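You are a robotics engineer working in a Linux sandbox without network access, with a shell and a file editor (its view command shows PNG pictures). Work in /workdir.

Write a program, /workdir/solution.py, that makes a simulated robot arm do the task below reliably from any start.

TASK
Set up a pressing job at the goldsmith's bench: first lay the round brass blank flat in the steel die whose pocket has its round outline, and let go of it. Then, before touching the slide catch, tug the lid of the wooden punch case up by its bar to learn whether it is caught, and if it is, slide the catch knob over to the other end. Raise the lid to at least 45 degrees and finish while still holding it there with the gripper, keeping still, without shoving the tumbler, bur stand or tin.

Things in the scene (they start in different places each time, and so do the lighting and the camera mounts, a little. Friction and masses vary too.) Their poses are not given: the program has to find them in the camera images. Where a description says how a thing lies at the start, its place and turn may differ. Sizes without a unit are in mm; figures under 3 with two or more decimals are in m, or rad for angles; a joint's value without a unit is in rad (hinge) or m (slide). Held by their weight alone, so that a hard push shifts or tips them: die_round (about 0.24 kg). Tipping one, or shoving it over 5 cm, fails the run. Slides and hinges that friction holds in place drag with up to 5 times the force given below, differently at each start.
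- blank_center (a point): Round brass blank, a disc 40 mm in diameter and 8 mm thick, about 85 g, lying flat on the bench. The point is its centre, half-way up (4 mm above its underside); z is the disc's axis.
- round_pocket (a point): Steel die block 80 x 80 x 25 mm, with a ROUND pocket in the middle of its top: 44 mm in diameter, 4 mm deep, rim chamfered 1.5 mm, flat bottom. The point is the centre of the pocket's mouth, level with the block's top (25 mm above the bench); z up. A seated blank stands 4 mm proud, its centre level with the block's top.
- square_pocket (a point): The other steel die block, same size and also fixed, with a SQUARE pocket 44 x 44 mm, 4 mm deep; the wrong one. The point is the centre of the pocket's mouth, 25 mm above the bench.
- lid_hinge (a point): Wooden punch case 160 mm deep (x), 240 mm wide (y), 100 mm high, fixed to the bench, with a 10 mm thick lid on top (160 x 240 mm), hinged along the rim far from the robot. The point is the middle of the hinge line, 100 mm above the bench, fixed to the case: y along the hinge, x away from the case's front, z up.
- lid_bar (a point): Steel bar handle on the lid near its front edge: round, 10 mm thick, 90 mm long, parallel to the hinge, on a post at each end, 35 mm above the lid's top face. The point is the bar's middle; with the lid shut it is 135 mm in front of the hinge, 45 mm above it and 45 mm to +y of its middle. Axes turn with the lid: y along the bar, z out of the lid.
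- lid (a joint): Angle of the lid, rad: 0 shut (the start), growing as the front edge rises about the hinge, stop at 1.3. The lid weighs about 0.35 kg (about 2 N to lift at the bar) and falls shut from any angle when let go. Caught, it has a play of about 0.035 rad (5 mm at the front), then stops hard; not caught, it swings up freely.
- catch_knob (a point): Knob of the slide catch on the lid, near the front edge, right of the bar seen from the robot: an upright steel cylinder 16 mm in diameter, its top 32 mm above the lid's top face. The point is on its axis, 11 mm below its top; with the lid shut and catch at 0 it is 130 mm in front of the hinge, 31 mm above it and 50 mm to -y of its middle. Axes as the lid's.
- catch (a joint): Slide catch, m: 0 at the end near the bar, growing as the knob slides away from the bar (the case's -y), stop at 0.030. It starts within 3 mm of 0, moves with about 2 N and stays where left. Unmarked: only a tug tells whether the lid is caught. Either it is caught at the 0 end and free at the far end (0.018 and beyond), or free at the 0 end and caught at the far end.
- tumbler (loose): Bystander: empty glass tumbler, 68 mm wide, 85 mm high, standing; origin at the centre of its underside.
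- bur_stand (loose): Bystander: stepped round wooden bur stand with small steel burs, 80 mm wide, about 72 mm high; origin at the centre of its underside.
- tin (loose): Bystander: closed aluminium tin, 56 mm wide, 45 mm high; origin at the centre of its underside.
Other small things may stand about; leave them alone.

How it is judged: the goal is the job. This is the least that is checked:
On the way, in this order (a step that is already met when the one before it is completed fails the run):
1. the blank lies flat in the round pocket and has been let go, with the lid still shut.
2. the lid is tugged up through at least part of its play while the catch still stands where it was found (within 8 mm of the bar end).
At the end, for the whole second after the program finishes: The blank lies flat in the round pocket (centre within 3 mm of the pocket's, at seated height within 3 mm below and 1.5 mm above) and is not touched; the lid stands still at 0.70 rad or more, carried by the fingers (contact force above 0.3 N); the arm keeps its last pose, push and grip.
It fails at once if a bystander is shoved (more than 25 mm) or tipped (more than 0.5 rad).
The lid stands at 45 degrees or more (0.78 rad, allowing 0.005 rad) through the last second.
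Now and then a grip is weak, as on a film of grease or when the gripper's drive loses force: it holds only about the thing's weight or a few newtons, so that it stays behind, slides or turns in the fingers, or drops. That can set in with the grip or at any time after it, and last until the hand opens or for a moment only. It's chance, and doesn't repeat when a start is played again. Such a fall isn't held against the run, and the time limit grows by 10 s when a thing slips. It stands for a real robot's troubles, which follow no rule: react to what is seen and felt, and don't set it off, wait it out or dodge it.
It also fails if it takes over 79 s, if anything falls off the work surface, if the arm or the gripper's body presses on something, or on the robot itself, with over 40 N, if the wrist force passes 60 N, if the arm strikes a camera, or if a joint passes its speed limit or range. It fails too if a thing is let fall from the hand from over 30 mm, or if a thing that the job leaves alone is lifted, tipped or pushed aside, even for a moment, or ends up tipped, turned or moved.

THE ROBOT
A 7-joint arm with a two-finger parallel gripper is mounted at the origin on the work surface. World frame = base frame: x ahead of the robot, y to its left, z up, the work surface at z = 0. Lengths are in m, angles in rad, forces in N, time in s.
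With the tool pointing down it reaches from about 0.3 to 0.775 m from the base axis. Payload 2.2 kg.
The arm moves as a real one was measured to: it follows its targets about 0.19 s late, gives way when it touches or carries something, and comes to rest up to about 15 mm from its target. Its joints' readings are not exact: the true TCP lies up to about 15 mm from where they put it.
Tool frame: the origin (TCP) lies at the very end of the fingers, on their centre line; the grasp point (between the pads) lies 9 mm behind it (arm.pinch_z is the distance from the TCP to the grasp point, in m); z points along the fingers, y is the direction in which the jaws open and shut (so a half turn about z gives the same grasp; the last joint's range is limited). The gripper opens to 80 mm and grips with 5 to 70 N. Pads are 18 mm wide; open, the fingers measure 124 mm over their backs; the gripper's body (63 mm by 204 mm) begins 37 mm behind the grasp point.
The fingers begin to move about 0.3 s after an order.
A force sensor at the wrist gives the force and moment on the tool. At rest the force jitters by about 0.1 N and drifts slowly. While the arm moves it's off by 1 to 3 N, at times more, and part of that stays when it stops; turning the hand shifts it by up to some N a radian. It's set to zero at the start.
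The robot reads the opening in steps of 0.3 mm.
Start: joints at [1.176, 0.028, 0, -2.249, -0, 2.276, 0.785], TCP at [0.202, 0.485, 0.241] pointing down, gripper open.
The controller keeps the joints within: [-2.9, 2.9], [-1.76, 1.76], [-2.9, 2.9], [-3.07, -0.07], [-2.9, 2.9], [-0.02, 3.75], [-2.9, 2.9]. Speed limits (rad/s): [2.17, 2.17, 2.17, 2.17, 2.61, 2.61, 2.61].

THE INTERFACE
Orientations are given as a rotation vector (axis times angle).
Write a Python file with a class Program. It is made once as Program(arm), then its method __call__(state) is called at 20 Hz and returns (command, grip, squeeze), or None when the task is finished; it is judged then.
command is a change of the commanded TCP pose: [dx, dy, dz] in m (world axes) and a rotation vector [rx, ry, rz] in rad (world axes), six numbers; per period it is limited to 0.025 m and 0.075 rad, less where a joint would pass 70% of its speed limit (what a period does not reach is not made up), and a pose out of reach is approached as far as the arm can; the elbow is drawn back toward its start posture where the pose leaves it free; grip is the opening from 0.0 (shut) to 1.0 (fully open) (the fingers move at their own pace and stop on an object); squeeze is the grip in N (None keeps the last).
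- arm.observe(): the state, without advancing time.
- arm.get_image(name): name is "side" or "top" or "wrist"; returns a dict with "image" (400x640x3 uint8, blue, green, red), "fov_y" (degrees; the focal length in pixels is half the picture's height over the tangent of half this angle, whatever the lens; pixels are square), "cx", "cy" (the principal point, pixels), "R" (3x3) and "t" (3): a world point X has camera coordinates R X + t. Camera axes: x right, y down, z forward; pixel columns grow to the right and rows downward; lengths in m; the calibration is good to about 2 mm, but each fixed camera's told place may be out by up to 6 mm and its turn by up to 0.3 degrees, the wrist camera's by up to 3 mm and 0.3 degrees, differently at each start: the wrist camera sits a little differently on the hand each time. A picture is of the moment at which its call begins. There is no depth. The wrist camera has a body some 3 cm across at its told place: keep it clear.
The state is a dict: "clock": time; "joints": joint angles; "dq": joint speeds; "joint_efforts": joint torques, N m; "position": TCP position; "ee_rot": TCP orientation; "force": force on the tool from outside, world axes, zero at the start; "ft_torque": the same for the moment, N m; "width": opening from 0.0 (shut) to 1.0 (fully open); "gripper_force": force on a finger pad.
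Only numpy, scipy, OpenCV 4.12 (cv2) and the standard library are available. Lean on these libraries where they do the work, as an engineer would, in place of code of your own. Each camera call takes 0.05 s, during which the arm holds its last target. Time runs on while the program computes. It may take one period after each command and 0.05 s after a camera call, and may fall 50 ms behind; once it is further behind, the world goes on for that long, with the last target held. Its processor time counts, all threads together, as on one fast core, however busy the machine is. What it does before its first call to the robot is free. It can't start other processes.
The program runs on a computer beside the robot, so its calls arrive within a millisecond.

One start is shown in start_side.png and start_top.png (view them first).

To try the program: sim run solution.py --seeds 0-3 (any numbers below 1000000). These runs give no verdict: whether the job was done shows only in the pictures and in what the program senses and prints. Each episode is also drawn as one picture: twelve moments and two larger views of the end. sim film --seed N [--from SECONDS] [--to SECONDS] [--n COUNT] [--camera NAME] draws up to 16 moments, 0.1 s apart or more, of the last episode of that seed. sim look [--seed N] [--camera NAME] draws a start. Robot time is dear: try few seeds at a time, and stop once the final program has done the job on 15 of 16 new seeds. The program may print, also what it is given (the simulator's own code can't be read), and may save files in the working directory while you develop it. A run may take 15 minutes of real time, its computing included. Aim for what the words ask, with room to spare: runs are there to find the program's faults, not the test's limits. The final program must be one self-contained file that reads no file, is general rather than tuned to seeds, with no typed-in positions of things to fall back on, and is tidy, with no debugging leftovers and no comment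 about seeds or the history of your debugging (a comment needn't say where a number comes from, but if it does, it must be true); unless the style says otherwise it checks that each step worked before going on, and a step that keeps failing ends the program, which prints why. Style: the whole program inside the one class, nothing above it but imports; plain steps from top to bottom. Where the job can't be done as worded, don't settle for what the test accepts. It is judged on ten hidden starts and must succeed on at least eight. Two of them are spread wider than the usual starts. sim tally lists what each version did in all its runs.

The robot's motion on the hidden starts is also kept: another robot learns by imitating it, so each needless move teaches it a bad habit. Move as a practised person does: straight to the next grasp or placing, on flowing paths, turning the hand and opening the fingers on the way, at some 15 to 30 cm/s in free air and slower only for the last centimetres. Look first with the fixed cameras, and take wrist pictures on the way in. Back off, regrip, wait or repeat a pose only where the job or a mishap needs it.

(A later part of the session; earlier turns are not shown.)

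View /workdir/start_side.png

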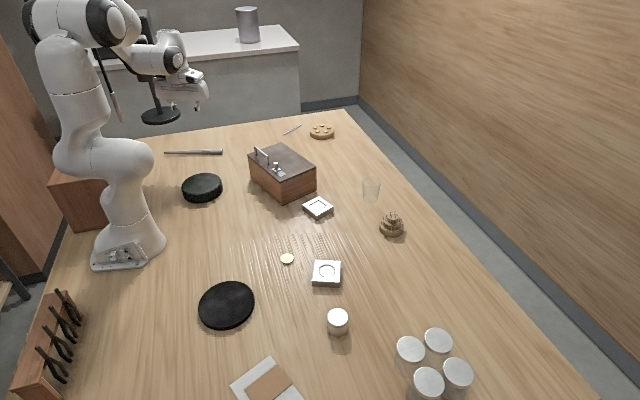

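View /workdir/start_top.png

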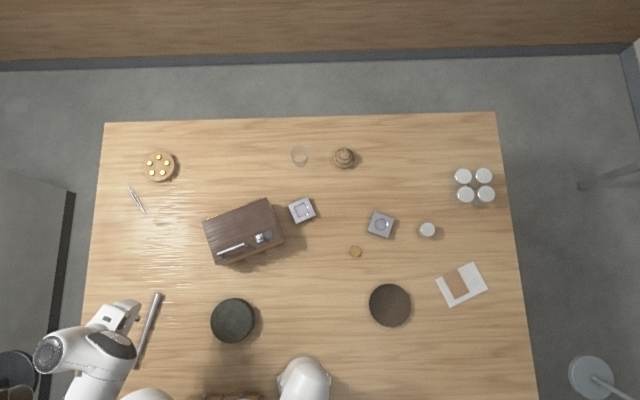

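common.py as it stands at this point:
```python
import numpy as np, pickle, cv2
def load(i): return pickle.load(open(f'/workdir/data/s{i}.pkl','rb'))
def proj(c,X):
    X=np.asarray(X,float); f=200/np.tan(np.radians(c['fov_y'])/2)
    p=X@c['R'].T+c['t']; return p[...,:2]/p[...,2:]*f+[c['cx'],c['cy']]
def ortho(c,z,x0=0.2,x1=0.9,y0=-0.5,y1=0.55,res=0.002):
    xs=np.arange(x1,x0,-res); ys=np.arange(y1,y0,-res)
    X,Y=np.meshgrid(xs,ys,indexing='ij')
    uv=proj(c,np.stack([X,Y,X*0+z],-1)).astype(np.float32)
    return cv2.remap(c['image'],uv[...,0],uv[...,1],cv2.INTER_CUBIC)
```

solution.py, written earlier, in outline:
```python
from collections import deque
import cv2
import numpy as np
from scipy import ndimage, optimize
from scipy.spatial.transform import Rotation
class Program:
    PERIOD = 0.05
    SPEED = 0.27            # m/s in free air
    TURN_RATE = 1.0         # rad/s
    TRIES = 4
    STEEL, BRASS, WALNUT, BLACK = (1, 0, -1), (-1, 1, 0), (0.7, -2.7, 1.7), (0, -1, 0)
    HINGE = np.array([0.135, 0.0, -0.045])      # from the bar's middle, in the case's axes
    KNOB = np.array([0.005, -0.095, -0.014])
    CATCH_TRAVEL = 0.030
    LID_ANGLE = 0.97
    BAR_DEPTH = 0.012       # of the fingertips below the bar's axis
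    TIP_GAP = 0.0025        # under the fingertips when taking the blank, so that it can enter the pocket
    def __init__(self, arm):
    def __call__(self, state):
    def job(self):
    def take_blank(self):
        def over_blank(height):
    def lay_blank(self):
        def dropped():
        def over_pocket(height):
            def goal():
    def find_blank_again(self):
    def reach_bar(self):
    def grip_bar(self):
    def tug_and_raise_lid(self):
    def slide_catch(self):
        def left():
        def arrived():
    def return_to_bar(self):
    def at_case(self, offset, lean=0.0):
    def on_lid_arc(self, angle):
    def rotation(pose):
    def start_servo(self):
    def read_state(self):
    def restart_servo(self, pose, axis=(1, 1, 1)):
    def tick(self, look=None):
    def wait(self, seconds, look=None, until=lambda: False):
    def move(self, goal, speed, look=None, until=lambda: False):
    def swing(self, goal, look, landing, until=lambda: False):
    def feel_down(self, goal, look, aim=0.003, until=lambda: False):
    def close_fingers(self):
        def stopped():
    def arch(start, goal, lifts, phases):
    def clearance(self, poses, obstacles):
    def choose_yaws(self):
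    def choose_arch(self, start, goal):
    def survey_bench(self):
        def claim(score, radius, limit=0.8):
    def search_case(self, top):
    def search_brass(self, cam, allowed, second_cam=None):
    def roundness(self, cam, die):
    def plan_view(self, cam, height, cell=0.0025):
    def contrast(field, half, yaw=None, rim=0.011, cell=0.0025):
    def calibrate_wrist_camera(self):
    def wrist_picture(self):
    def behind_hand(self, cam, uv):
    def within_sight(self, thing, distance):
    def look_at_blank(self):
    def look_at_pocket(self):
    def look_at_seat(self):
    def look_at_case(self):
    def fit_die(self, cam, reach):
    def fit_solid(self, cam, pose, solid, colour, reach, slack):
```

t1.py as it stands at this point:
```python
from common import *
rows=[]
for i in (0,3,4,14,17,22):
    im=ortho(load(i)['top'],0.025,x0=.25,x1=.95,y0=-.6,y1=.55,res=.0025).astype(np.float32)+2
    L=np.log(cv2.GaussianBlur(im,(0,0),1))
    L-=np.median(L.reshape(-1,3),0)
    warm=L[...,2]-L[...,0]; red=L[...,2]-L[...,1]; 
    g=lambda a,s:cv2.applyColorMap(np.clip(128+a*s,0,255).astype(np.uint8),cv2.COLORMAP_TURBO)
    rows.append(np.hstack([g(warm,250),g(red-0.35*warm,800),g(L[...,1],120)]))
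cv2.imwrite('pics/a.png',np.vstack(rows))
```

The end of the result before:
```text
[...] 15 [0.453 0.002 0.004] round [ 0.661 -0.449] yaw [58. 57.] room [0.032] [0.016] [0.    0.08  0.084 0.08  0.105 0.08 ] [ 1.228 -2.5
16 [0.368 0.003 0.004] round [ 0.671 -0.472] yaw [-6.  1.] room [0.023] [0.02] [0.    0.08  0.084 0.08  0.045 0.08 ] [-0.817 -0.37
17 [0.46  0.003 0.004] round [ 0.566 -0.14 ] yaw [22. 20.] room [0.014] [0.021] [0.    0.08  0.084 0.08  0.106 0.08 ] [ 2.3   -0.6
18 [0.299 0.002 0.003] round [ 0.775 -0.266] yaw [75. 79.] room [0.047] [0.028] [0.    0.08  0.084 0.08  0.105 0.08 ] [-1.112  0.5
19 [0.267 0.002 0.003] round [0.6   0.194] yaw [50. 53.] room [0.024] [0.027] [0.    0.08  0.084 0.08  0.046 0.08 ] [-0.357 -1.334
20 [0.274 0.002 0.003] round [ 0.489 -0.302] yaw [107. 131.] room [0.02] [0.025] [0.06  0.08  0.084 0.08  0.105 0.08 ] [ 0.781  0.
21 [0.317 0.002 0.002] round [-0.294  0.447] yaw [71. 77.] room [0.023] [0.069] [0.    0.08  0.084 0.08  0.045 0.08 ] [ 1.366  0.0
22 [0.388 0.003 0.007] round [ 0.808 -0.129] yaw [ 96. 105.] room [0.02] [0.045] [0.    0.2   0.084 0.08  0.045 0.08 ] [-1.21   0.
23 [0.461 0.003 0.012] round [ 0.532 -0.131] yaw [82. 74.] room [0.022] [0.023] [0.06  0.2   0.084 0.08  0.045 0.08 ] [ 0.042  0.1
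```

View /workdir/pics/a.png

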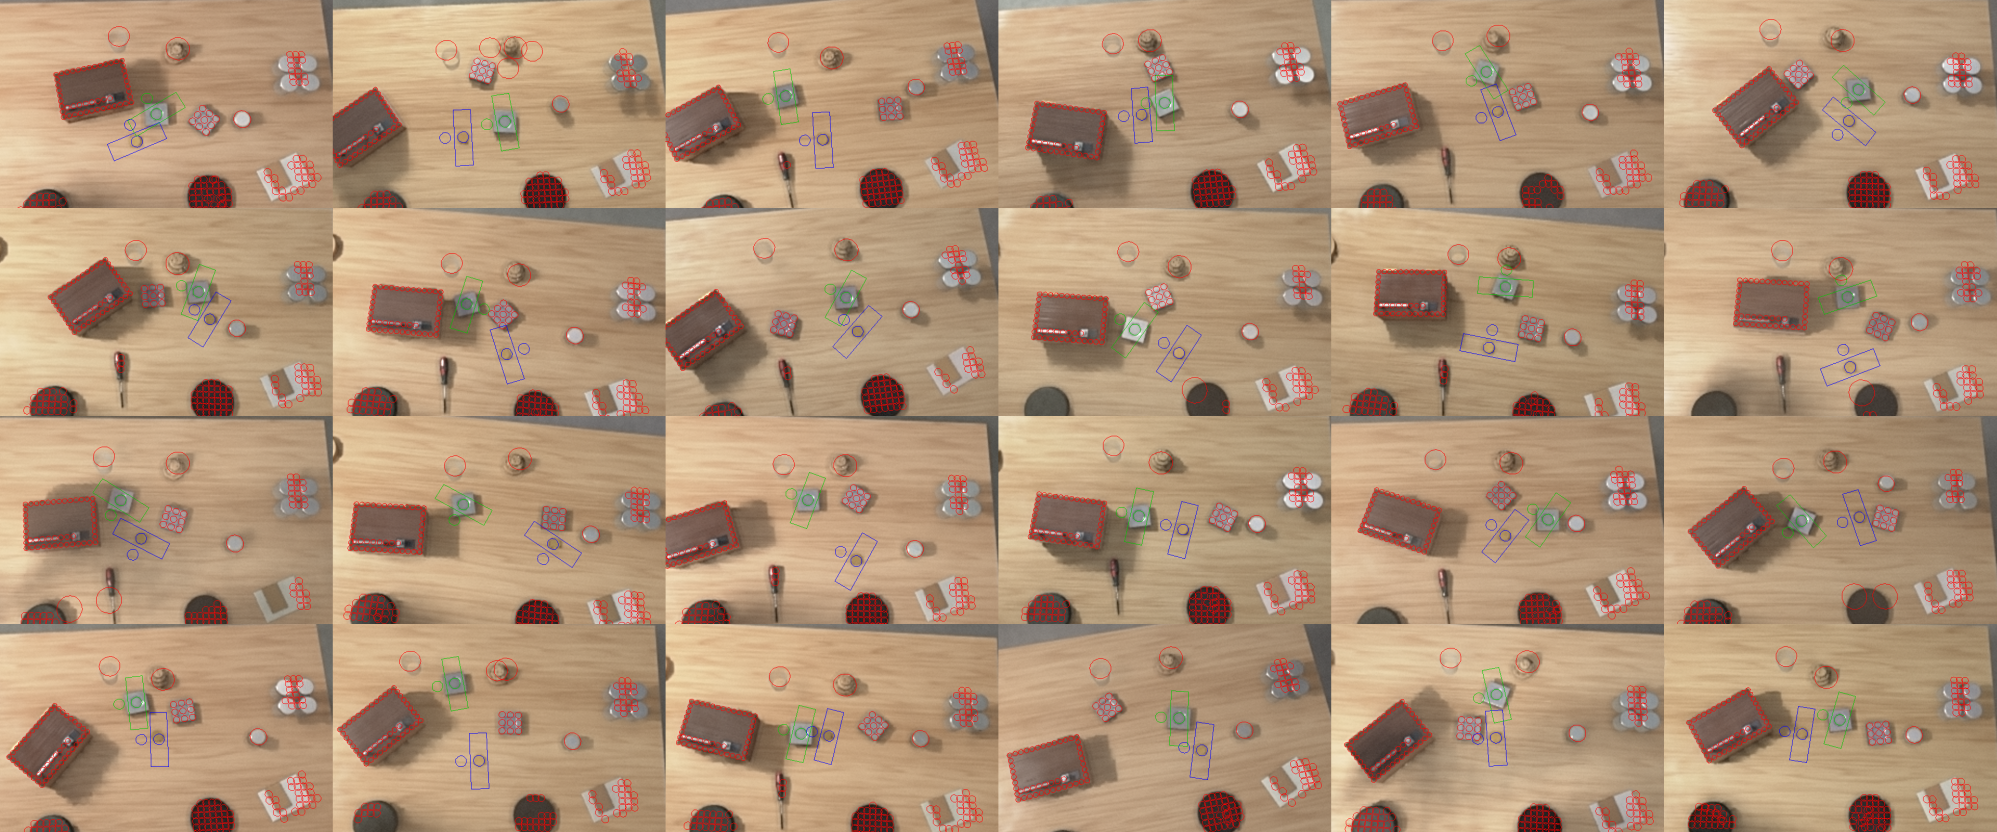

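```bash
cd /workdir; cat > wrap.txt <<'E'

import pickle, time, os
Base = Program
class Program(Base):
    def __init__(s, arm):
        super().__init__(arm); s.L=[]; s.F=[]; s.P={}
        gi=arm.get_image
    def __call__(s, st):
        r = Base.__call__(s, st)
        g=s.steps; names=[]
        while g is not None and g.gi_frame is not None: names.append(g.gi_code.co_name); g=g.gi_yieldfrom
        if hasattr(s,'lead'): s.L.append(dict(st,ph='/'.join(names[1:-1]),lead=s.lead.copy(),hand=s.hand.copy(),exp=s.expected.copy(),trim=s.trim.copy(),op=s.opening))
        if r is None:
            s.P={n:s.arm.get_image(n) for n in ('side','top','wrist')}
            fn='/workdir/data/r_%d.pkl'%time.time_ns(); pickle.dump((s.L,s.F,s.P),open(fn,'wb')); print(fn)
            print('seat',np.round(np.array(getattr(s,'seat_errors',[]))*1000,1))
        return r
    def fit_solid(s,cam,pose,solid,colour,reach,slack):
        r=Base.fit_solid(s,cam,pose,solid,colour,reach,slack)
        s.F.append(dict(t=s.state['clock'],cam=cam,pose=pose.copy(),solid=solid,colour=colour,reach=reach,slack=slack,r=None if r is None else r.copy(),hand=s.hand.copy(),held=getattr(s,'held',None)))
        return r
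E
cat > go.sh <<'E'
#!/bin/bash
cd /workdir; cat solution.py wrap.txt $2 > dev.py; sim run dev.py --seeds $1 > out.txt
python3 - <<'P'
import re,os
seed=None
for l in open('out.txt'):
    m=re.match(r'seed (\d+):',l)
    if m: seed=m[1]
    m=re.search(r'/workdir/data/r_\d+.pkl',l)
    if m: os.rename(m[0],f'data/r{seed}.pkl')
    elif 'printed:' not in l: print(l,end='')
P
E
chmod +x go.sh
cat > show.py <<'E'
from common import *; import sys
np.set_printoptions(precision=1,suppress=True,linewidth=220,floatmode='fixed')
L,F,P=pickle.load(open(f'data/r{sys.argv[1]}.pkl','rb')); a,b,k=map(float,sys.argv[2:5])
ev=[(l['clock'],f"{l['ph'][:26]:26} {l['hand'][:3]*1000} lead-h{(l['lead']-l['hand'])[:3]*1000} exp-h{(l['exp']-l['hand'])[:3]*1000} trim{l['trim'][:3]*1000} F{l['force']} w{l['width']*80:.1f} g{l['gripper_force']:.0f}") for l in L[::int(k)]]
for f in F:
    n={(1,0,-1):'die',(-1,1,0):'blank'}.get(f['colour'],'case')
    ev.append((f['t'],f"    FIT {n} "+('None' if f['r'] is None else f"{f['r'][:3]*1000} {np.degrees(f['r'][3:])}")+f" at {f['hand'][:3]*1000}"))
for t,s in sorted(ev,key=lambda e:e[0]):
    if a<=t<=b: print(f'{t:5.2f}',s)
E
./go.sh 2; python3 show.py 2 0 80 3
```

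```text
seed 2: ran (17.09 s, 0.39 s of it while the program computed)
  peaks (forces smoothed over 0.04 s; joint_speed as a share of its limit): {'wrist_N': 11.84, 'joint_speed': 0.57}
    Done: the blank is seated and the lid is held open.
    seat [0.8 0.2]
seed 2 drawn, picture: /workdir/pics/film_27_2.png
1 run
 0.00 take_blank/swing           [202.7 484.7 242.0] lead-h[  4.7 -12.2  -3.1] exp-h[0.0 0.0 0.0] trim[0.0 0.0 0.0] F[0.0 0.0 0.0] w80.0 g0
 0.00     FIT case [460.7 311.1 145.0] [ 0.0  0.0 24.2] at [202.7 484.7 242.0]
 0.00     FIT die [ 522.1 -387.5   25.0] [ 0.0  0.0 -1.8] at [202.7 484.7 242.0]
 0.00     FIT die [609.2  -8.2  25.0] [0.0 0.0 8.8] at [202.7 484.7 242.0]
 0.69 take_blank/swing           [202.8 484.6 242.0] lead-h[ 18.6 -48.9 -12.6] exp-h[ 0.6 -1.9 -0.5] trim[ 0.0 -0.1 -0.0] F[-0.1  0.3 -0.1] w80.0 g0
 0.84 take_blank/swing           [205.6 481.3 240.0] lead-h[ 30.0 -82.3 -20.4] exp-h[  2.3 -10.3  -1.5] trim[ 0.1 -0.7 -0.1] F[-0.4  0.9  0.7] w80.0 g0
 0.99 take_blank/swing           [214.6 464.9 232.4] lead-h[  35.1 -102.6  -22.7] exp-h[  2.7 -18.3  -0.2] trim[ 0.0 -1.2  0.0] F[-0.3  1.3  0.6] w69.1 g0
 1.14 take_blank/swing           [230.6 434.6 222.0] lead-h[  33.1 -108.8  -22.5] exp-h[ -0.5 -21.2   1.4] trim[-0.2 -1.5  0.3] F[-0.3  0.0  0.7] w58.8 g0
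 1.29 take_blank/swing           [247.7 396.3 211.9] lead-h[  30.0 -107.2  -22.8] exp-h[ -3.9 -18.7   1.9] trim[-0.5 -1.8  0.5] F[ 0.7 -1.0  0.1] w58.1 g0
 1.44 take_blank/swing           [262.3 357.1 202.6] lead-h[  29.4 -104.5  -24.1] exp-h[ -4.6 -15.9   1.1] trim[-0.8 -2.0  0.8] F[ 0.1  0.1 -0.7] w58.1 g0
 1.59 take_blank/swing           [275.4 318.7 193.2] lead-h[  30.3 -102.5  -25.6] exp-h[ -3.7 -14.0   0.2] trim[-1.0 -2.2  1.0] F[0.2 0.9 0.0] w58.1 g0
 1.74 take_blank/swing           [288.4 280.7 183.4] lead-h[  31.1 -100.8  -27.0] exp-h[ -2.7 -12.4  -0.5] trim[-1.3 -2.2  1.2] F[-0.3 -0.5 -0.1] w58.1 g0
 1.89 take_blank/swing           [301.6 242.9 173.3] lead-h[ 31.9 -99.2 -28.4] exp-h[ -1.9 -11.1  -1.2] trim[-1.6 -2.2  1.4] F[-0.2 -0.1  0.8] w58.1 g0
 2.04 take_blank/swing           [314.6 205.4 163.0] lead-h[ 32.8 -97.9 -30.1] exp-h[ -1.0 -10.0  -2.0] trim[-1.9 -2.1  1.5] F[ 0.0 -0.3  0.2] w58.1 g0
 2.19 take_blank/swing           [326.9 168.4 153.5] lead-h[ 34.3 -96.9 -33.1] exp-h[ 0.7 -9.3 -3.9] trim[-2.1 -1.9  1.5] F[0.0 0.7 0.0] w58.1 g0
 2.34 take_blank/swing           [338.3 132.3 145.5] lead-h[ 36.6 -96.5 -38.1] exp-h[ 3.1 -9.3 -7.7] trim[-2.3 -1.8  1.4] F[ 0.0 -0.0  0.2] w58.1 g0
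 2.49 take_blank/swing           [350.2  96.7 136.0] lead-h[ 38.3 -96.5 -42.5] exp-h[  5.1  -9.8 -10.5] trim[-2.3 -1.6  1.1] F[-0.2  0.0  0.1] w58.1 g0
 2.64 take_blank/swing           [360.4  60.9 123.8] lead-h[ 41.6 -95.9 -45.2] exp-h[  8.6  -9.8 -11.2] trim[-2.1 -1.5  0.8] F[-0.1 -0.4 -0.3] w58.1 g0
 2.79 take_blank/swing           [370.3  27.2 111.1] lead-h[ 43.9 -93.9 -47.8] exp-h[ 12.3 -11.7 -12.0] trim[-1.8 -1.5  0.5] F[-0.2 -0.1 -1.3] w58.1 g0
 2.94 take_blank/swing           [383.5  -6.4  99.1] lead-h[ 39.9 -84.2 -49.2] exp-h[ 12.5 -12.8 -14.4] trim[-1.5 -1.5  0.3] F[-0.2  0.2 -0.2] w58.1 g0
 3.09 take_blank/swing           [397.5 -40.6  86.5] lead-h[ 32.5 -67.4 -48.6] exp-h[ 10.6 -10.4 -16.4] trim[-1.2 -1.6 -0.1] F[0.4 0.1 0.2] w58.1 g0
 3.24 take_blank/swing           [409.4 -70.6  72.0] lead-h[ 25.2 -49.4 -45.5] exp-h[ 11.8 -14.5 -20.2] trim[-0.7 -1.5 -0.5] F[ 0.4 -1.1 -0.1] w58.1 g0
 3.24     FIT blank [ 440.8 -131.5    8.1] [0.0 0.0 0.0] at [409.4 -70.6  72.0]
 3.44 take_blank/swing           [419.8 -99.4  52.6] lead-h[ 21.0 -32.0 -36.6] exp-h[ 10.6  -9.0 -16.3] trim[ 0.2 -1.1 -1.5] F[-0.2 -0.0  0.5] w58.1 g0
 3.44     FIT blank [ 440.1 -131.4    7.7] [0.0 0.0 0.0] at [419.8 -99.4  52.6]
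 3.64 take_blank/feel_down       [ 428.2 -117.6   36.3] lead-h[ 12.0 -13.8 -25.1] exp-h[  8.6  -5.5 -12.2] trim[ 1.7 -0.9 -3.0] F[-0.1 -0.6  0.5] w58.1 g0
 3.64     FIT blank [ 439.6 -131.5    7.1] [0.0 0.0 0.0] at [ 428.2 -117.6   36.3]
 3.84 take_blank/feel_down       [ 434.8 -128.2   23.2] lead-h[  4.8  -3.3 -15.1] exp-h[ 4.8 -1.6 -7.7] trim[ 3.6 -0.5 -4.9] F[-0.3 -0.0  0.6] w58.1 g0
 3.84     FIT blank [ 439.2 -131.4    6.8] [0.0 0.0 0.0] at [ 434.8 -128.2   23.2]
 4.04 take_blank/feel_down       [ 438.7 -131.1   13.0] lead-h[ 0.6 -0.3 -7.7] exp-h[ 1.0 -0.0 -2.5] trim[ 4.6 -0.2 -5.7] F[ 0.6 -0.5 -0.2] w58.1 g0
 4.04     FIT blank [ 439.1 -131.3    6.7] [0.0 0.0 0.0] at [ 438.7 -131.1   13.0]
 4.24 take_blank/feel_down       [ 440.1 -130.3    6.7] lead-h[-1.1 -1.1 -6.4] exp-h[-0.6 -1.1  1.2] trim[ 4.5 -0.6 -4.9] F[ 0.0 -0.1  0.0] w58.1 g0
 4.39 take_blank/feel_down       [ 440.4 -130.0    4.3] lead-h[-1.4 -1.4 -7.8] exp-h[-1.2 -1.4  1.0] trim[ 4.1 -1.1 -4.0] F[ 0.2 -0.1  0.3] w58.1 g0
 4.54 take_blank/wait            [ 440.5 -130.0    3.3] lead-h[-1.4 -1.4  2.5] exp-h[-1.3 -1.4  2.5] trim[ 3.6 -1.7  0.4] F[-5.8  2.0 10.7] w57.8 g5
 4.69 take_blank/wait            [ 440.8 -130.9    3.6] lead-h[-1.7 -0.5  2.3] exp-h[-1.7 -0.5  2.3] trim[ 2.9 -2.1  1.3] F[ 0.4 -0.1  0.6] w58.1 g0
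 4.84 take_blank/wait            [ 440.8 -132.2    3.7] lead-h[-1.7  0.9  2.2] exp-h[-1.7  0.9  2.2] trim[ 2.2 -1.9  2.3] F[0.4 0.4 0.1] w58.1 g0
 4.99 take_blank/close_fingers/w [ 440.7 -133.2    3.7] lead-h[-1.6  1.9  2.1] exp-h[-1.6  1.9  2.1] trim[ 1.5 -1.2  3.2] F[ 0.1  0.1 -0.1] w58.1 g0
 5.14 take_blank/close_fingers/w [ 440.9 -133.8    4.1] lead-h[-1.9  2.4  1.8] exp-h[-1.9  2.4  1.8] trim[ 0.8 -0.3  4.0] F[ 0.2 -0.1  0.3] w58.1 g0
 5.29 take_blank/close_fingers/w [ 441.6 -133.4    4.7] lead-h[-2.6  2.0  1.2] exp-h[-2.6  2.0  1.2] trim[-0.2  0.7  4.6] F[0.0 0.2 0.0] w55.8 g0
 5.44 take_blank/close_fingers/w [ 442.2 -132.7    5.2] lead-h[-3.2  1.3  0.7] exp-h[-3.2  1.3  0.7] trim[-1.5  1.3  4.9] F[-0.6  0.5 -0.2] w42.5 g0
 5.59 lay_blank/swing            [ 441.7 -132.1    5.2] lead-h[-1.0  1.9 14.0] exp-h[-2.6  0.8  0.7] trim[-2.7  1.7  5.2] F[-0.1  0.1 -0.4] w38.7 g25
 5.74 lay_blank/swing            [ 440.5 -131.7    5.3] lead-h[19.8 15.1 45.7] exp-h[-1.1  0.7  2.7] trim[-3.4  1.9  5.5] F[ 0.1  0.0 -1.0] w38.7 g25
 5.89 lay_blank/swing            [ 442.1 -131.2    9.5] lead-h[47.3 34.9 60.7] exp-h[1.9 3.3 9.5] trim[-3.5  2.2  6.2] F[-0.4 -0.6 -1.6] w38.7 g25
 6.04 lay_blank/swing            [ 450.9 -126.0   23.7] lead-h[70.7 52.0 56.9] exp-h[ 6.3  7.3 14.9] trim[-3.5  2.5  6.7] F[-1.1 -0.1 -1.6] w38.7 g25
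 6.19 lay_blank/swing            [ 468.8 -110.2   48.0] lead-h[84.1 57.9 35.1] exp-h[11.4  7.4 11.0] trim[-3.4  2.6  7.1] F[-1.0 -0.6 -1.0] w38.7 g25
 6.34 lay_blank/swing            [496.1 -88.1  73.1] lead-h[81.0 52.7  5.8] exp-h[12.8  5.3 -0.4] trim[-3.2  2.6  7.0] F[-0.2  0.8 -0.4] w38.7 g25
 6.49 lay_blank/swing            [524.2 -64.9  89.7] lead-h[ 70.2  41.4 -19.5] exp-h[ 14.1   2.5 -10.9] trim[-2.9  2.4  6.6] F[0.5 0.2 0.1] w38.7 g25
 6.64 lay_blank/swing            [549.4 -44.4  96.0] lead-h[ 55.5  28.3 -37.3] exp-h[ 14.7  -0.1 -17.9] trim[-2.5  1.9  6.2] F[-0.3  0.1 -0.6] w38.7 g25
 6.69     FIT blank [ 1.8  0.3 -2.2] [0.0 0.0 0.0] at [557.1 -38.7  95.4]
 6.69     FIT die [609.4 -11.9  31.2] [-1.8  1.5  8.6] at [557.1 -38.7  95.4]
 6.84 lay_blank/swing            [576.2 -26.1  87.6] lead-h[ 32.5  12.0 -38.3] exp-h[ 13.0  -0.9 -18.2] trim[-1.5  0.9  5.2] F[ 0.9  0.5 -0.4] w38.7 g25
 6.89     FIT blank [ 1.5 -0.3 -2.2] [0.0 0.0 0.0] at [581.1 -23.4  83.8]
 6.89     FIT die [610.3 -12.5  29.0] [-2.7  1.5  8.3] at [581.1 -23.4  83.8]
 7.04 lay_blank/feel_down        [593.4 -17.5  71.1] lead-h[ 17.4   3.6 -32.5] exp-h[  9.4  -0.3 -13.0] trim[0.2 0.1 3.5] F[ 0.4  0.5 -1.1] w38.7 g25
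 7.09     FIT blank [ 1.4 -0.2 -2.2] [0.0 0.0 0.0] at [596.2 -16.4  67.0]
 7.09     FIT die [610.4 -13.1  28.3] [-2.5  1.5  8.5] at [596.2 -16.4  67.0]
 7.24 lay_blank/feel_down        [602.4 -15.0  55.8] lead-h[  8.3   0.5 -20.6] exp-h[ 5.8  0.2 -8.2] trim[ 2.4 -0.2  1.3] F[ 0.2 -0.2 -0.9] w38.7 g25
 7.29     FIT blank [ 1.6 -0.0 -2.2] [0.0 0.0 0.0] at [603.7 -14.9  52.6]
 7.29     FIT die [610.1 -13.0  28.4] [-2.3  1.5  8.5] at [603.7 -14.9  52.6]
 7.44 lay_blank/feel_down        [607.0 -14.8  44.4] lead-h[ 3.2  0.2 -9.1] exp-h[ 3.1  0.6 -4.7] trim[ 4.1  0.0 -0.6] F[ 0.1 -0.3 -1.0] w38.7 g25
 7.49     FIT blank [ 1.7  0.1 -2.2] [0.0 0.0 0.0] at [607.8 -14.8  42.1]
 7.49     FIT die [609.8 -12.9  29.1] [-2.5  1.2  8.4] at [607.8 -14.8  42.1]
 7.64 lay_blank/feel_down        [610.2 -14.4  36.9] lead-h[-0.4 -0.2 -5.4] exp-h[ 0.2 -0.0 -0.7] trim[ 4.7  0.2 -1.2] F[ 0.3 -0.1 -1.1] w38.7 g25
 7.69     FIT blank [ 1.6  0.1 -2.2] [0.0 0.0 0.0] at [610.8 -14.3  35.8]
 7.69     FIT die [609.7 -12.7  29.1] [-1.9  1.2  8.4] at [610.8 -14.3  35.8]
 7.84 lay_blank/feel_down        [612.1 -13.9  33.8] lead-h[-2.4 -0.4 -7.2] exp-h[-1.9 -0.6  0.4] trim[ 4.0 -0.1 -0.7] F[-0.4 -0.2 -1.4] w38.7 g25
 7.99 lay_blank/feel_down        [612.1 -14.1  32.3] lead-h[-2.4 -0.2 -9.6] exp-h[-2.1 -0.4 -0.6] trim[ 3.2 -0.3 -0.5] F[-0.2  0.1 -0.9] w38.7 g25
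 8.14 lay_blank/feel_down        [610.9 -14.6  29.9] lead-h[ -1.3   0.2 -10.8] exp-h[-1.1  0.1 -1.7] trim[ 2.6 -0.3 -0.6] F[-0.1  0.4  0.8] w38.7 g26
 8.29 lay_blank/wait             [611.2 -14.6  29.7] lead-h[-1.6  0.2  0.0] exp-h[-1.5  0.2  0.0] trim[ 2.0 -0.3  0.0] F[-1.6  0.4  3.8] w38.7 g28
 8.44 lay_blank/wait             [611.4 -14.6  29.8] lead-h[-1.8  0.2 -0.1] exp-h[-1.8  0.2 -0.1] trim[ 1.3 -0.2 -0.0] F[-0.8 -0.1  1.2] w38.7 g27
 8.59 lay_blank/wait             [611.4 -14.6  29.8] lead-h[-1.7  0.2 -0.1] exp-h[-1.7  0.2 -0.1] trim[ 0.6 -0.1 -0.1] F[-1.3 -0.1  2.4] w41.0 g1
 8.74 lay_blank/move             [611.4 -14.7  29.8] lead-h[-1.8  0.3 19.4] exp-h[-1.8  0.3  0.2] trim[-0.2  0.0 -0.1] F[-1.2 -0.0  2.8] w54.3 g1
 8.89 lay_blank/move             [611.5 -14.7  30.0] lead-h[-1.9  0.3 38.7] exp-h[-1.9  0.3  4.2] trim[-0.8  0.2  0.3] F[-0.0  0.0 -0.0] w57.8 g0
 9.04 lay_blank/move             [612.0 -14.5  33.3] lead-h[-2.3  0.1 55.0] exp-h[-2.3  0.1 11.5] trim[-1.4  0.2  1.5] F[-0.0 -0.2 -0.7] w58.1 g0
 9.09     FIT die [619.5 -12.7  29.2] [-0.9  1.0  8.9] at [612.3 -14.4  36.4]
 9.09     FIT blank [619.4 -13.6  29.2] [-0.9  1.0  0.0] at [612.3 -14.4  36.4]
 9.24 lay_blank/wait             [614.4 -14.1  52.3] lead-h[-4.7 -0.2 52.4] exp-h[-4.7 -0.2 15.0] trim[-2.3  0.2  2.8] F[ 0.4  0.3 -0.8] w58.1 g0
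 9.29     FIT die [619.7 -14.0  29.3] [-3.3  0.4  9.2] at [615.1 -14.1  58.8]
 9.29     FIT blank [619.7 -14.1  29.3] [-3.3  0.4  0.0] at [615.1 -14.1  58.8]
 9.44 reach_bar/swing            [617.1 -14.0  80.3] lead-h[-14.8  15.5  43.8] exp-h[-7.5 -0.4  8.6] trim[-3.8  0.1  4.2] F[ 0.8 -0.1  0.6] w58.1 g0
 9.59 reach_bar/swing            [617.3 -13.5  97.9] lead-h[-29.9  47.8  44.6] exp-h[-9.0  2.1  4.7] trim[-4.9  0.1  4.4] F[ 0.3 -0.7  0.1] w58.1 g0
 9.74 reach_bar/swing            [613.6  -7.1 111.9] lead-h[-42.0  75.8  44.8] exp-h[-10.8   7.7   5.2] trim[-5.7  0.3  4.4] F[ 0.9 -1.0 -0.4] w58.1 g0
 9.89 reach_bar/swing            [605.4  11.5 125.9] lead-h[-50.0  92.4  42.9] exp-h[-13.4  12.7   8.0] trim[-6.1  0.6  4.5] F[ 0.4 -1.3 -0.7] w58.1 g0
10.04 reach_bar/swing            [592.7  44.7 142.5] lead-h[-53.6  94.8  36.5] exp-h[-15.0  10.7   7.1] trim[-6.4  0.7  4.7] F[0.2 0.1 0.7] w58.1 g0
10.19 reach_bar/swing            [576.0  84.1 158.4] lead-h[-53.5  91.5  28.8] exp-h[-14.0   5.3   4.3] trim[-6.6  0.4  4.7] F[-0.3 -0.5  0.1] w58.1 g0
10.34 reach_bar/swing            [557.6 121.9 171.3] lead-h[-51.7  90.1  21.8] exp-h[-11.7   2.8   2.5] trim[-6.9  0.1  4.7] F[0.1 0.2 0.4] w58.1 g0
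10.49 reach_bar/swing            [539.2 157.5 181.3] lead-h[-49.7  90.2  14.2] exp-h[-9.6  2.9  1.5] trim[-7.2 -0.1  4.6] F[-0.4 -0.1  0.1] w58.1 g0
10.64 reach_bar/swing            [520.9 193.1 188.9] lead-h[-44.4  83.1   4.1] exp-h[-7.9  3.4  0.4] trim[-7.4 -0.4  4.5] F[ 0.6  0.2 -0.7] w58.1 g0
10.79 reach_bar/swing            [502.8 228.4 194.0] lead-h[-35.8  68.4  -9.0] exp-h[-5.6  2.5 -1.3] trim[-7.4 -0.7  4.4] F[-0.2 -0.1  0.3] w58.1 g0
10.89     FIT case [463.4 307.4 149.4] [-1.0 -0.5 24.6] at [491.5 250.4 195.4]
10.99 reach_bar/swing            [480.9 269.4 195.1] lead-h[-17.4  38.0 -25.2] exp-h[-1.4  0.4 -4.7] trim[-7.2 -1.4  4.0] F[ 0.1  1.1 -0.0] w58.1 g0
11.14 grip_bar/move              [467.9 288.0 193.2] lead-h[ -4.5  19.3 -33.8] exp-h[ 2.6  1.6 -9.2] trim[-6.6 -2.1  3.3] F[-0.5  0.7 -0.1] w58.1 g0
11.29 grip_bar/move              [458.6 299.0 186.9] lead-h[  4.8   8.3 -42.5] exp-h[  7.1   1.9 -12.2] trim[-5.4 -2.6  2.1] F[-0.6  0.8  0.6] w58.1 g0
11.44 grip_bar/wait              [456.0 303.7 176.2] lead-h[  7.4   3.6 -38.8] exp-h[  8.0   1.8 -12.8] trim[-4.1 -2.5  0.8] F[-0.2  0.2  0.3] w55.8 g0
11.59 grip_bar/wait              [457.6 303.9 162.1] lead-h[  5.8   3.5 -24.7] exp-h[  5.9   3.0 -10.5] trim[-2.7 -1.9 -0.6] F[ 0.3  0.4 -0.3] w42.5 g0
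11.74 grip_bar/wait              [459.7 303.0 148.4] lead-h[  3.7   4.4 -11.0] exp-h[ 3.8  4.2 -5.5] trim[-1.2 -0.6 -2.0] F[0.2 0.4 0.2] w36.2 g0
11.89 grip_bar/close_fingers/wai [460.6 303.2 139.3] lead-h[ 2.9  4.2 -1.9] exp-h[ 2.9  4.1 -0.4] trim[ 0.0  1.1 -2.2] F[ 0.1 -0.2 -0.4] w36.0 g0
12.04 grip_bar/close_fingers/wai [460.8 304.3 136.4] lead-h[2.6 3.1 1.0] exp-h[2.6 3.1 1.4] trim[ 1.2  2.5 -1.6] F[ 0.1 -0.1 -0.2] w36.0 g0
12.19 grip_bar/close_fingers/wai [461.2 305.8 136.7] lead-h[2.3 1.6 0.7] exp-h[2.3 1.6 0.8] trim[ 2.2  3.4 -1.1] F[0.0 0.2 0.1] w36.0 g0
12.34 grip_bar/close_fingers/wai [461.9 306.9 137.3] lead-h[1.5 0.5 0.1] exp-h[1.5 0.5 0.2] trim[ 2.9  3.8 -1.0] F[ 0.2  0.0 -0.0] w25.1 g0
12.49 grip_bar/close_fingers/wai [462.9 307.4 137.8] lead-h[ 0.5 -0.0 -0.4] exp-h[ 0.5 -0.0 -0.4] trim[ 3.3  3.8 -1.0] F[ 3.1  0.7 -3.3] w10.6 g3
12.64 tug_and_raise_lid          [463.4 307.7 137.7] lead-h[ 0.5 -0.1  1.3] exp-h[ 0.0 -0.3 -0.4] trim[ 3.3  3.7 -1.2] F[-3.4 -2.3  4.4] w9.3 g30
12.79 tug_and_raise_lid          [463.4 307.6 137.8] lead-h[2.0 0.7 6.3] exp-h[ 0.1 -0.2 -0.1] trim[ 3.3  3.7 -1.2] F[-3.4 -2.0  4.3] w9.3 g30
12.94 tug_and_raise_lid          [463.5 307.7 137.8] lead-h[ 3.7  1.4 11.2] exp-h[ 0.5 -0.0  1.5] trim[ 3.3  3.7 -1.2] F[-3.8 -2.1  3.7] w9.3 g30
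13.09 tug_and_raise_lid          [463.5 307.7 137.9] lead-h[ 5.5  2.3 16.0] exp-h[1.5 0.4 4.7] trim[ 3.3  3.7 -1.2] F[-4.4 -2.0  1.7] w9.3 g30
13.24 tug_and_raise_lid          [463.8 307.7 138.9] lead-h[ 7.3  3.2 19.7] exp-h[2.7 1.1 8.1] trim[ 3.3  3.7 -1.2] F[-2.1  0.1 -3.4] w9.3 g30
13.39 tug_and_raise_lid          [465.0 307.9 142.7] lead-h[ 8.3  4.0 20.7] exp-h[3.4 1.7 9.2] trim[ 3.3  3.7 -1.2] F[-1.6  0.2 -3.8] w9.3 g30
13.54 tug_and_raise_lid          [466.5 308.3 147.1] lead-h[ 9.2  4.6 20.8] exp-h[3.8 2.2 9.5] trim[ 3.3  3.7 -1.2] F[-2.2  0.3 -4.3] w9.3 g30
13.69 tug_and_raise_lid          [467.9 308.7 150.8] lead-h[17.6  8.7 32.7] exp-h[ 4.7  2.8 10.7] trim[ 3.3  3.7 -1.2] F[-1.7 -0.3 -4.9] w9.3 g30
13.84 tug_and_raise_lid          [469.9 309.3 155.8] lead-h[27.3 13.5 41.7] exp-h[ 6.6  4.0 12.7] trim[ 3.3  3.7 -1.2] F[-2.0 -0.8 -4.9] w9.3 g30
13.99 tug_and_raise_lid          [474.1 310.7 165.0] lead-h[36.2 18.0 44.5] exp-h[ 9.1  5.6 13.7] trim[ 3.3  3.7 -1.2] F[-2.1 -0.4 -5.1] w9.3 g30
14.14 tug_and_raise_lid          [482.0 313.7 178.9] lead-h[42.9 21.8 40.6] exp-h[11.2  7.3 12.6] trim[ 3.3  3.7 -1.2] F[-1.3 -0.5 -4.5] w9.3 g30
14.29 tug_and_raise_lid          [493.2 318.0 194.0] lead-h[47.3 24.6 33.2] exp-h[12.3  8.5  9.7] trim[ 3.3  3.7 -1.2] F[-1.2 -0.3 -5.3] w9.3 g30
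14.44 tug_and_raise_lid/wait     [505.8 323.0 207.0] lead-h[41.6 22.7 22.7] exp-h[13.5  9.8  7.3] trim[ 3.3  3.7 -1.2] F[-1.4 -1.3 -4.0] w9.3 g30
14.59 tug_and_raise_lid/wait     [519.1 328.5 217.7] lead-h[28.3 17.2 12.0] exp-h[13.4 10.4  4.7] trim[ 3.3  3.7 -1.2] F[-3.9 -1.5  0.6] w9.3 g30
14.74 tug_and_raise_lid/wait     [531.3 333.6 225.2] lead-h[16.2 12.1  4.5] exp-h[10.6  9.6  1.9] trim[ 3.3  3.7 -1.2] F[-3.7 -2.7 -0.3] w9.3 g30
14.89 tug_and_raise_lid/wait     [539.5 337.2 229.3] lead-h[7.9 8.5 0.4] exp-h[ 6.4  7.9 -0.3] trim[ 3.3  3.7 -1.2] F[-2.9 -2.7  1.0] w9.3 g30
15.04 tug_and_raise_lid/wait     [543.3 338.9 231.0] lead-h[ 4.1  6.9 -1.3] exp-h[ 3.7  6.7 -1.5] trim[ 3.3  3.7 -1.2] F[-3.0 -3.0  1.3] w9.3 g30
15.19 tug_and_raise_lid/wait     [544.4 339.4 231.4] lead-h[ 3.0  6.4 -1.7] exp-h[ 2.9  6.3 -1.7] trim[ 3.3  3.7 -1.2] F[-3.8 -3.1  2.3] w9.3 g30
15.34 tug_and_raise_lid/wait     [544.5 339.4 231.4] lead-h[ 2.9  6.3 -1.7] exp-h[ 2.9  6.3 -1.7] trim[ 3.3  3.7 -1.2] F[-3.7 -3.1  2.3] w9.3 g30
15.49 tug_and_raise_lid/wait     [544.5 339.4 231.4] lead-h[ 2.9  6.3 -1.7] exp-h[ 2.9  6.3 -1.7] trim[ 3.3  3.7 -1.2] F[-3.8 -3.0  2.6] w9.3 g30
15.64                            [544.5 339.4 231.4] lead-h[ 2.9  6.3 -1.7] exp-h[ 2.9  6.3 -1.7] trim[ 3.3  3.7 -1.2] F[-3.9 -2.9  2.5] w9.3 g30
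```

View /workdir/pics/film_27_2.png

```bash
cd /workdir; cat > fits.py <<'E'
from common import *; import sys
from solution import Program
p=Program(None)
L,F,P=pickle.load(open(f'data/r{sys.argv[1]}.pkl','rb')); a,b=map(float,sys.argv[2:4])
ims={}
for f in F:
    if not a<=f['t']<=b or f['t']==0: continue
    im=ims.setdefault(f['t'],f['cam']['image'].copy())
    q=f['r'] if f['r'] is not None else f['pose']
    uv=p.project(f['cam'],p.place(q,f['solid'])).astype(np.float32)
    cv2.polylines(im,[(cv2.convexHull(uv)*16).astype(np.int32)],True,(0,255,0) if f['r'] is not None else (0,0,255),1,cv2.LINE_AA,4)
    cv2.putText(im,'%.2f'%f['t'],(5,20),0,.7,(255,255,255),2)
ims=list(ims.values())
if len(ims)>9: ims=[ims[int(i)] for i in np.linspace(0,len(ims)-1,9)]
ims+=[ims[0]*0]*(-len(ims)%3); ims+=[P[n]['image'] for n in P]
cv2.imwrite('pics/a.png',np.vstack([np.hstack(ims[r:r+3]) for r in range(0,len(ims),3)]))
E
python3 fits.py 2 6.8 20
```

View /workdir/pics/a.png

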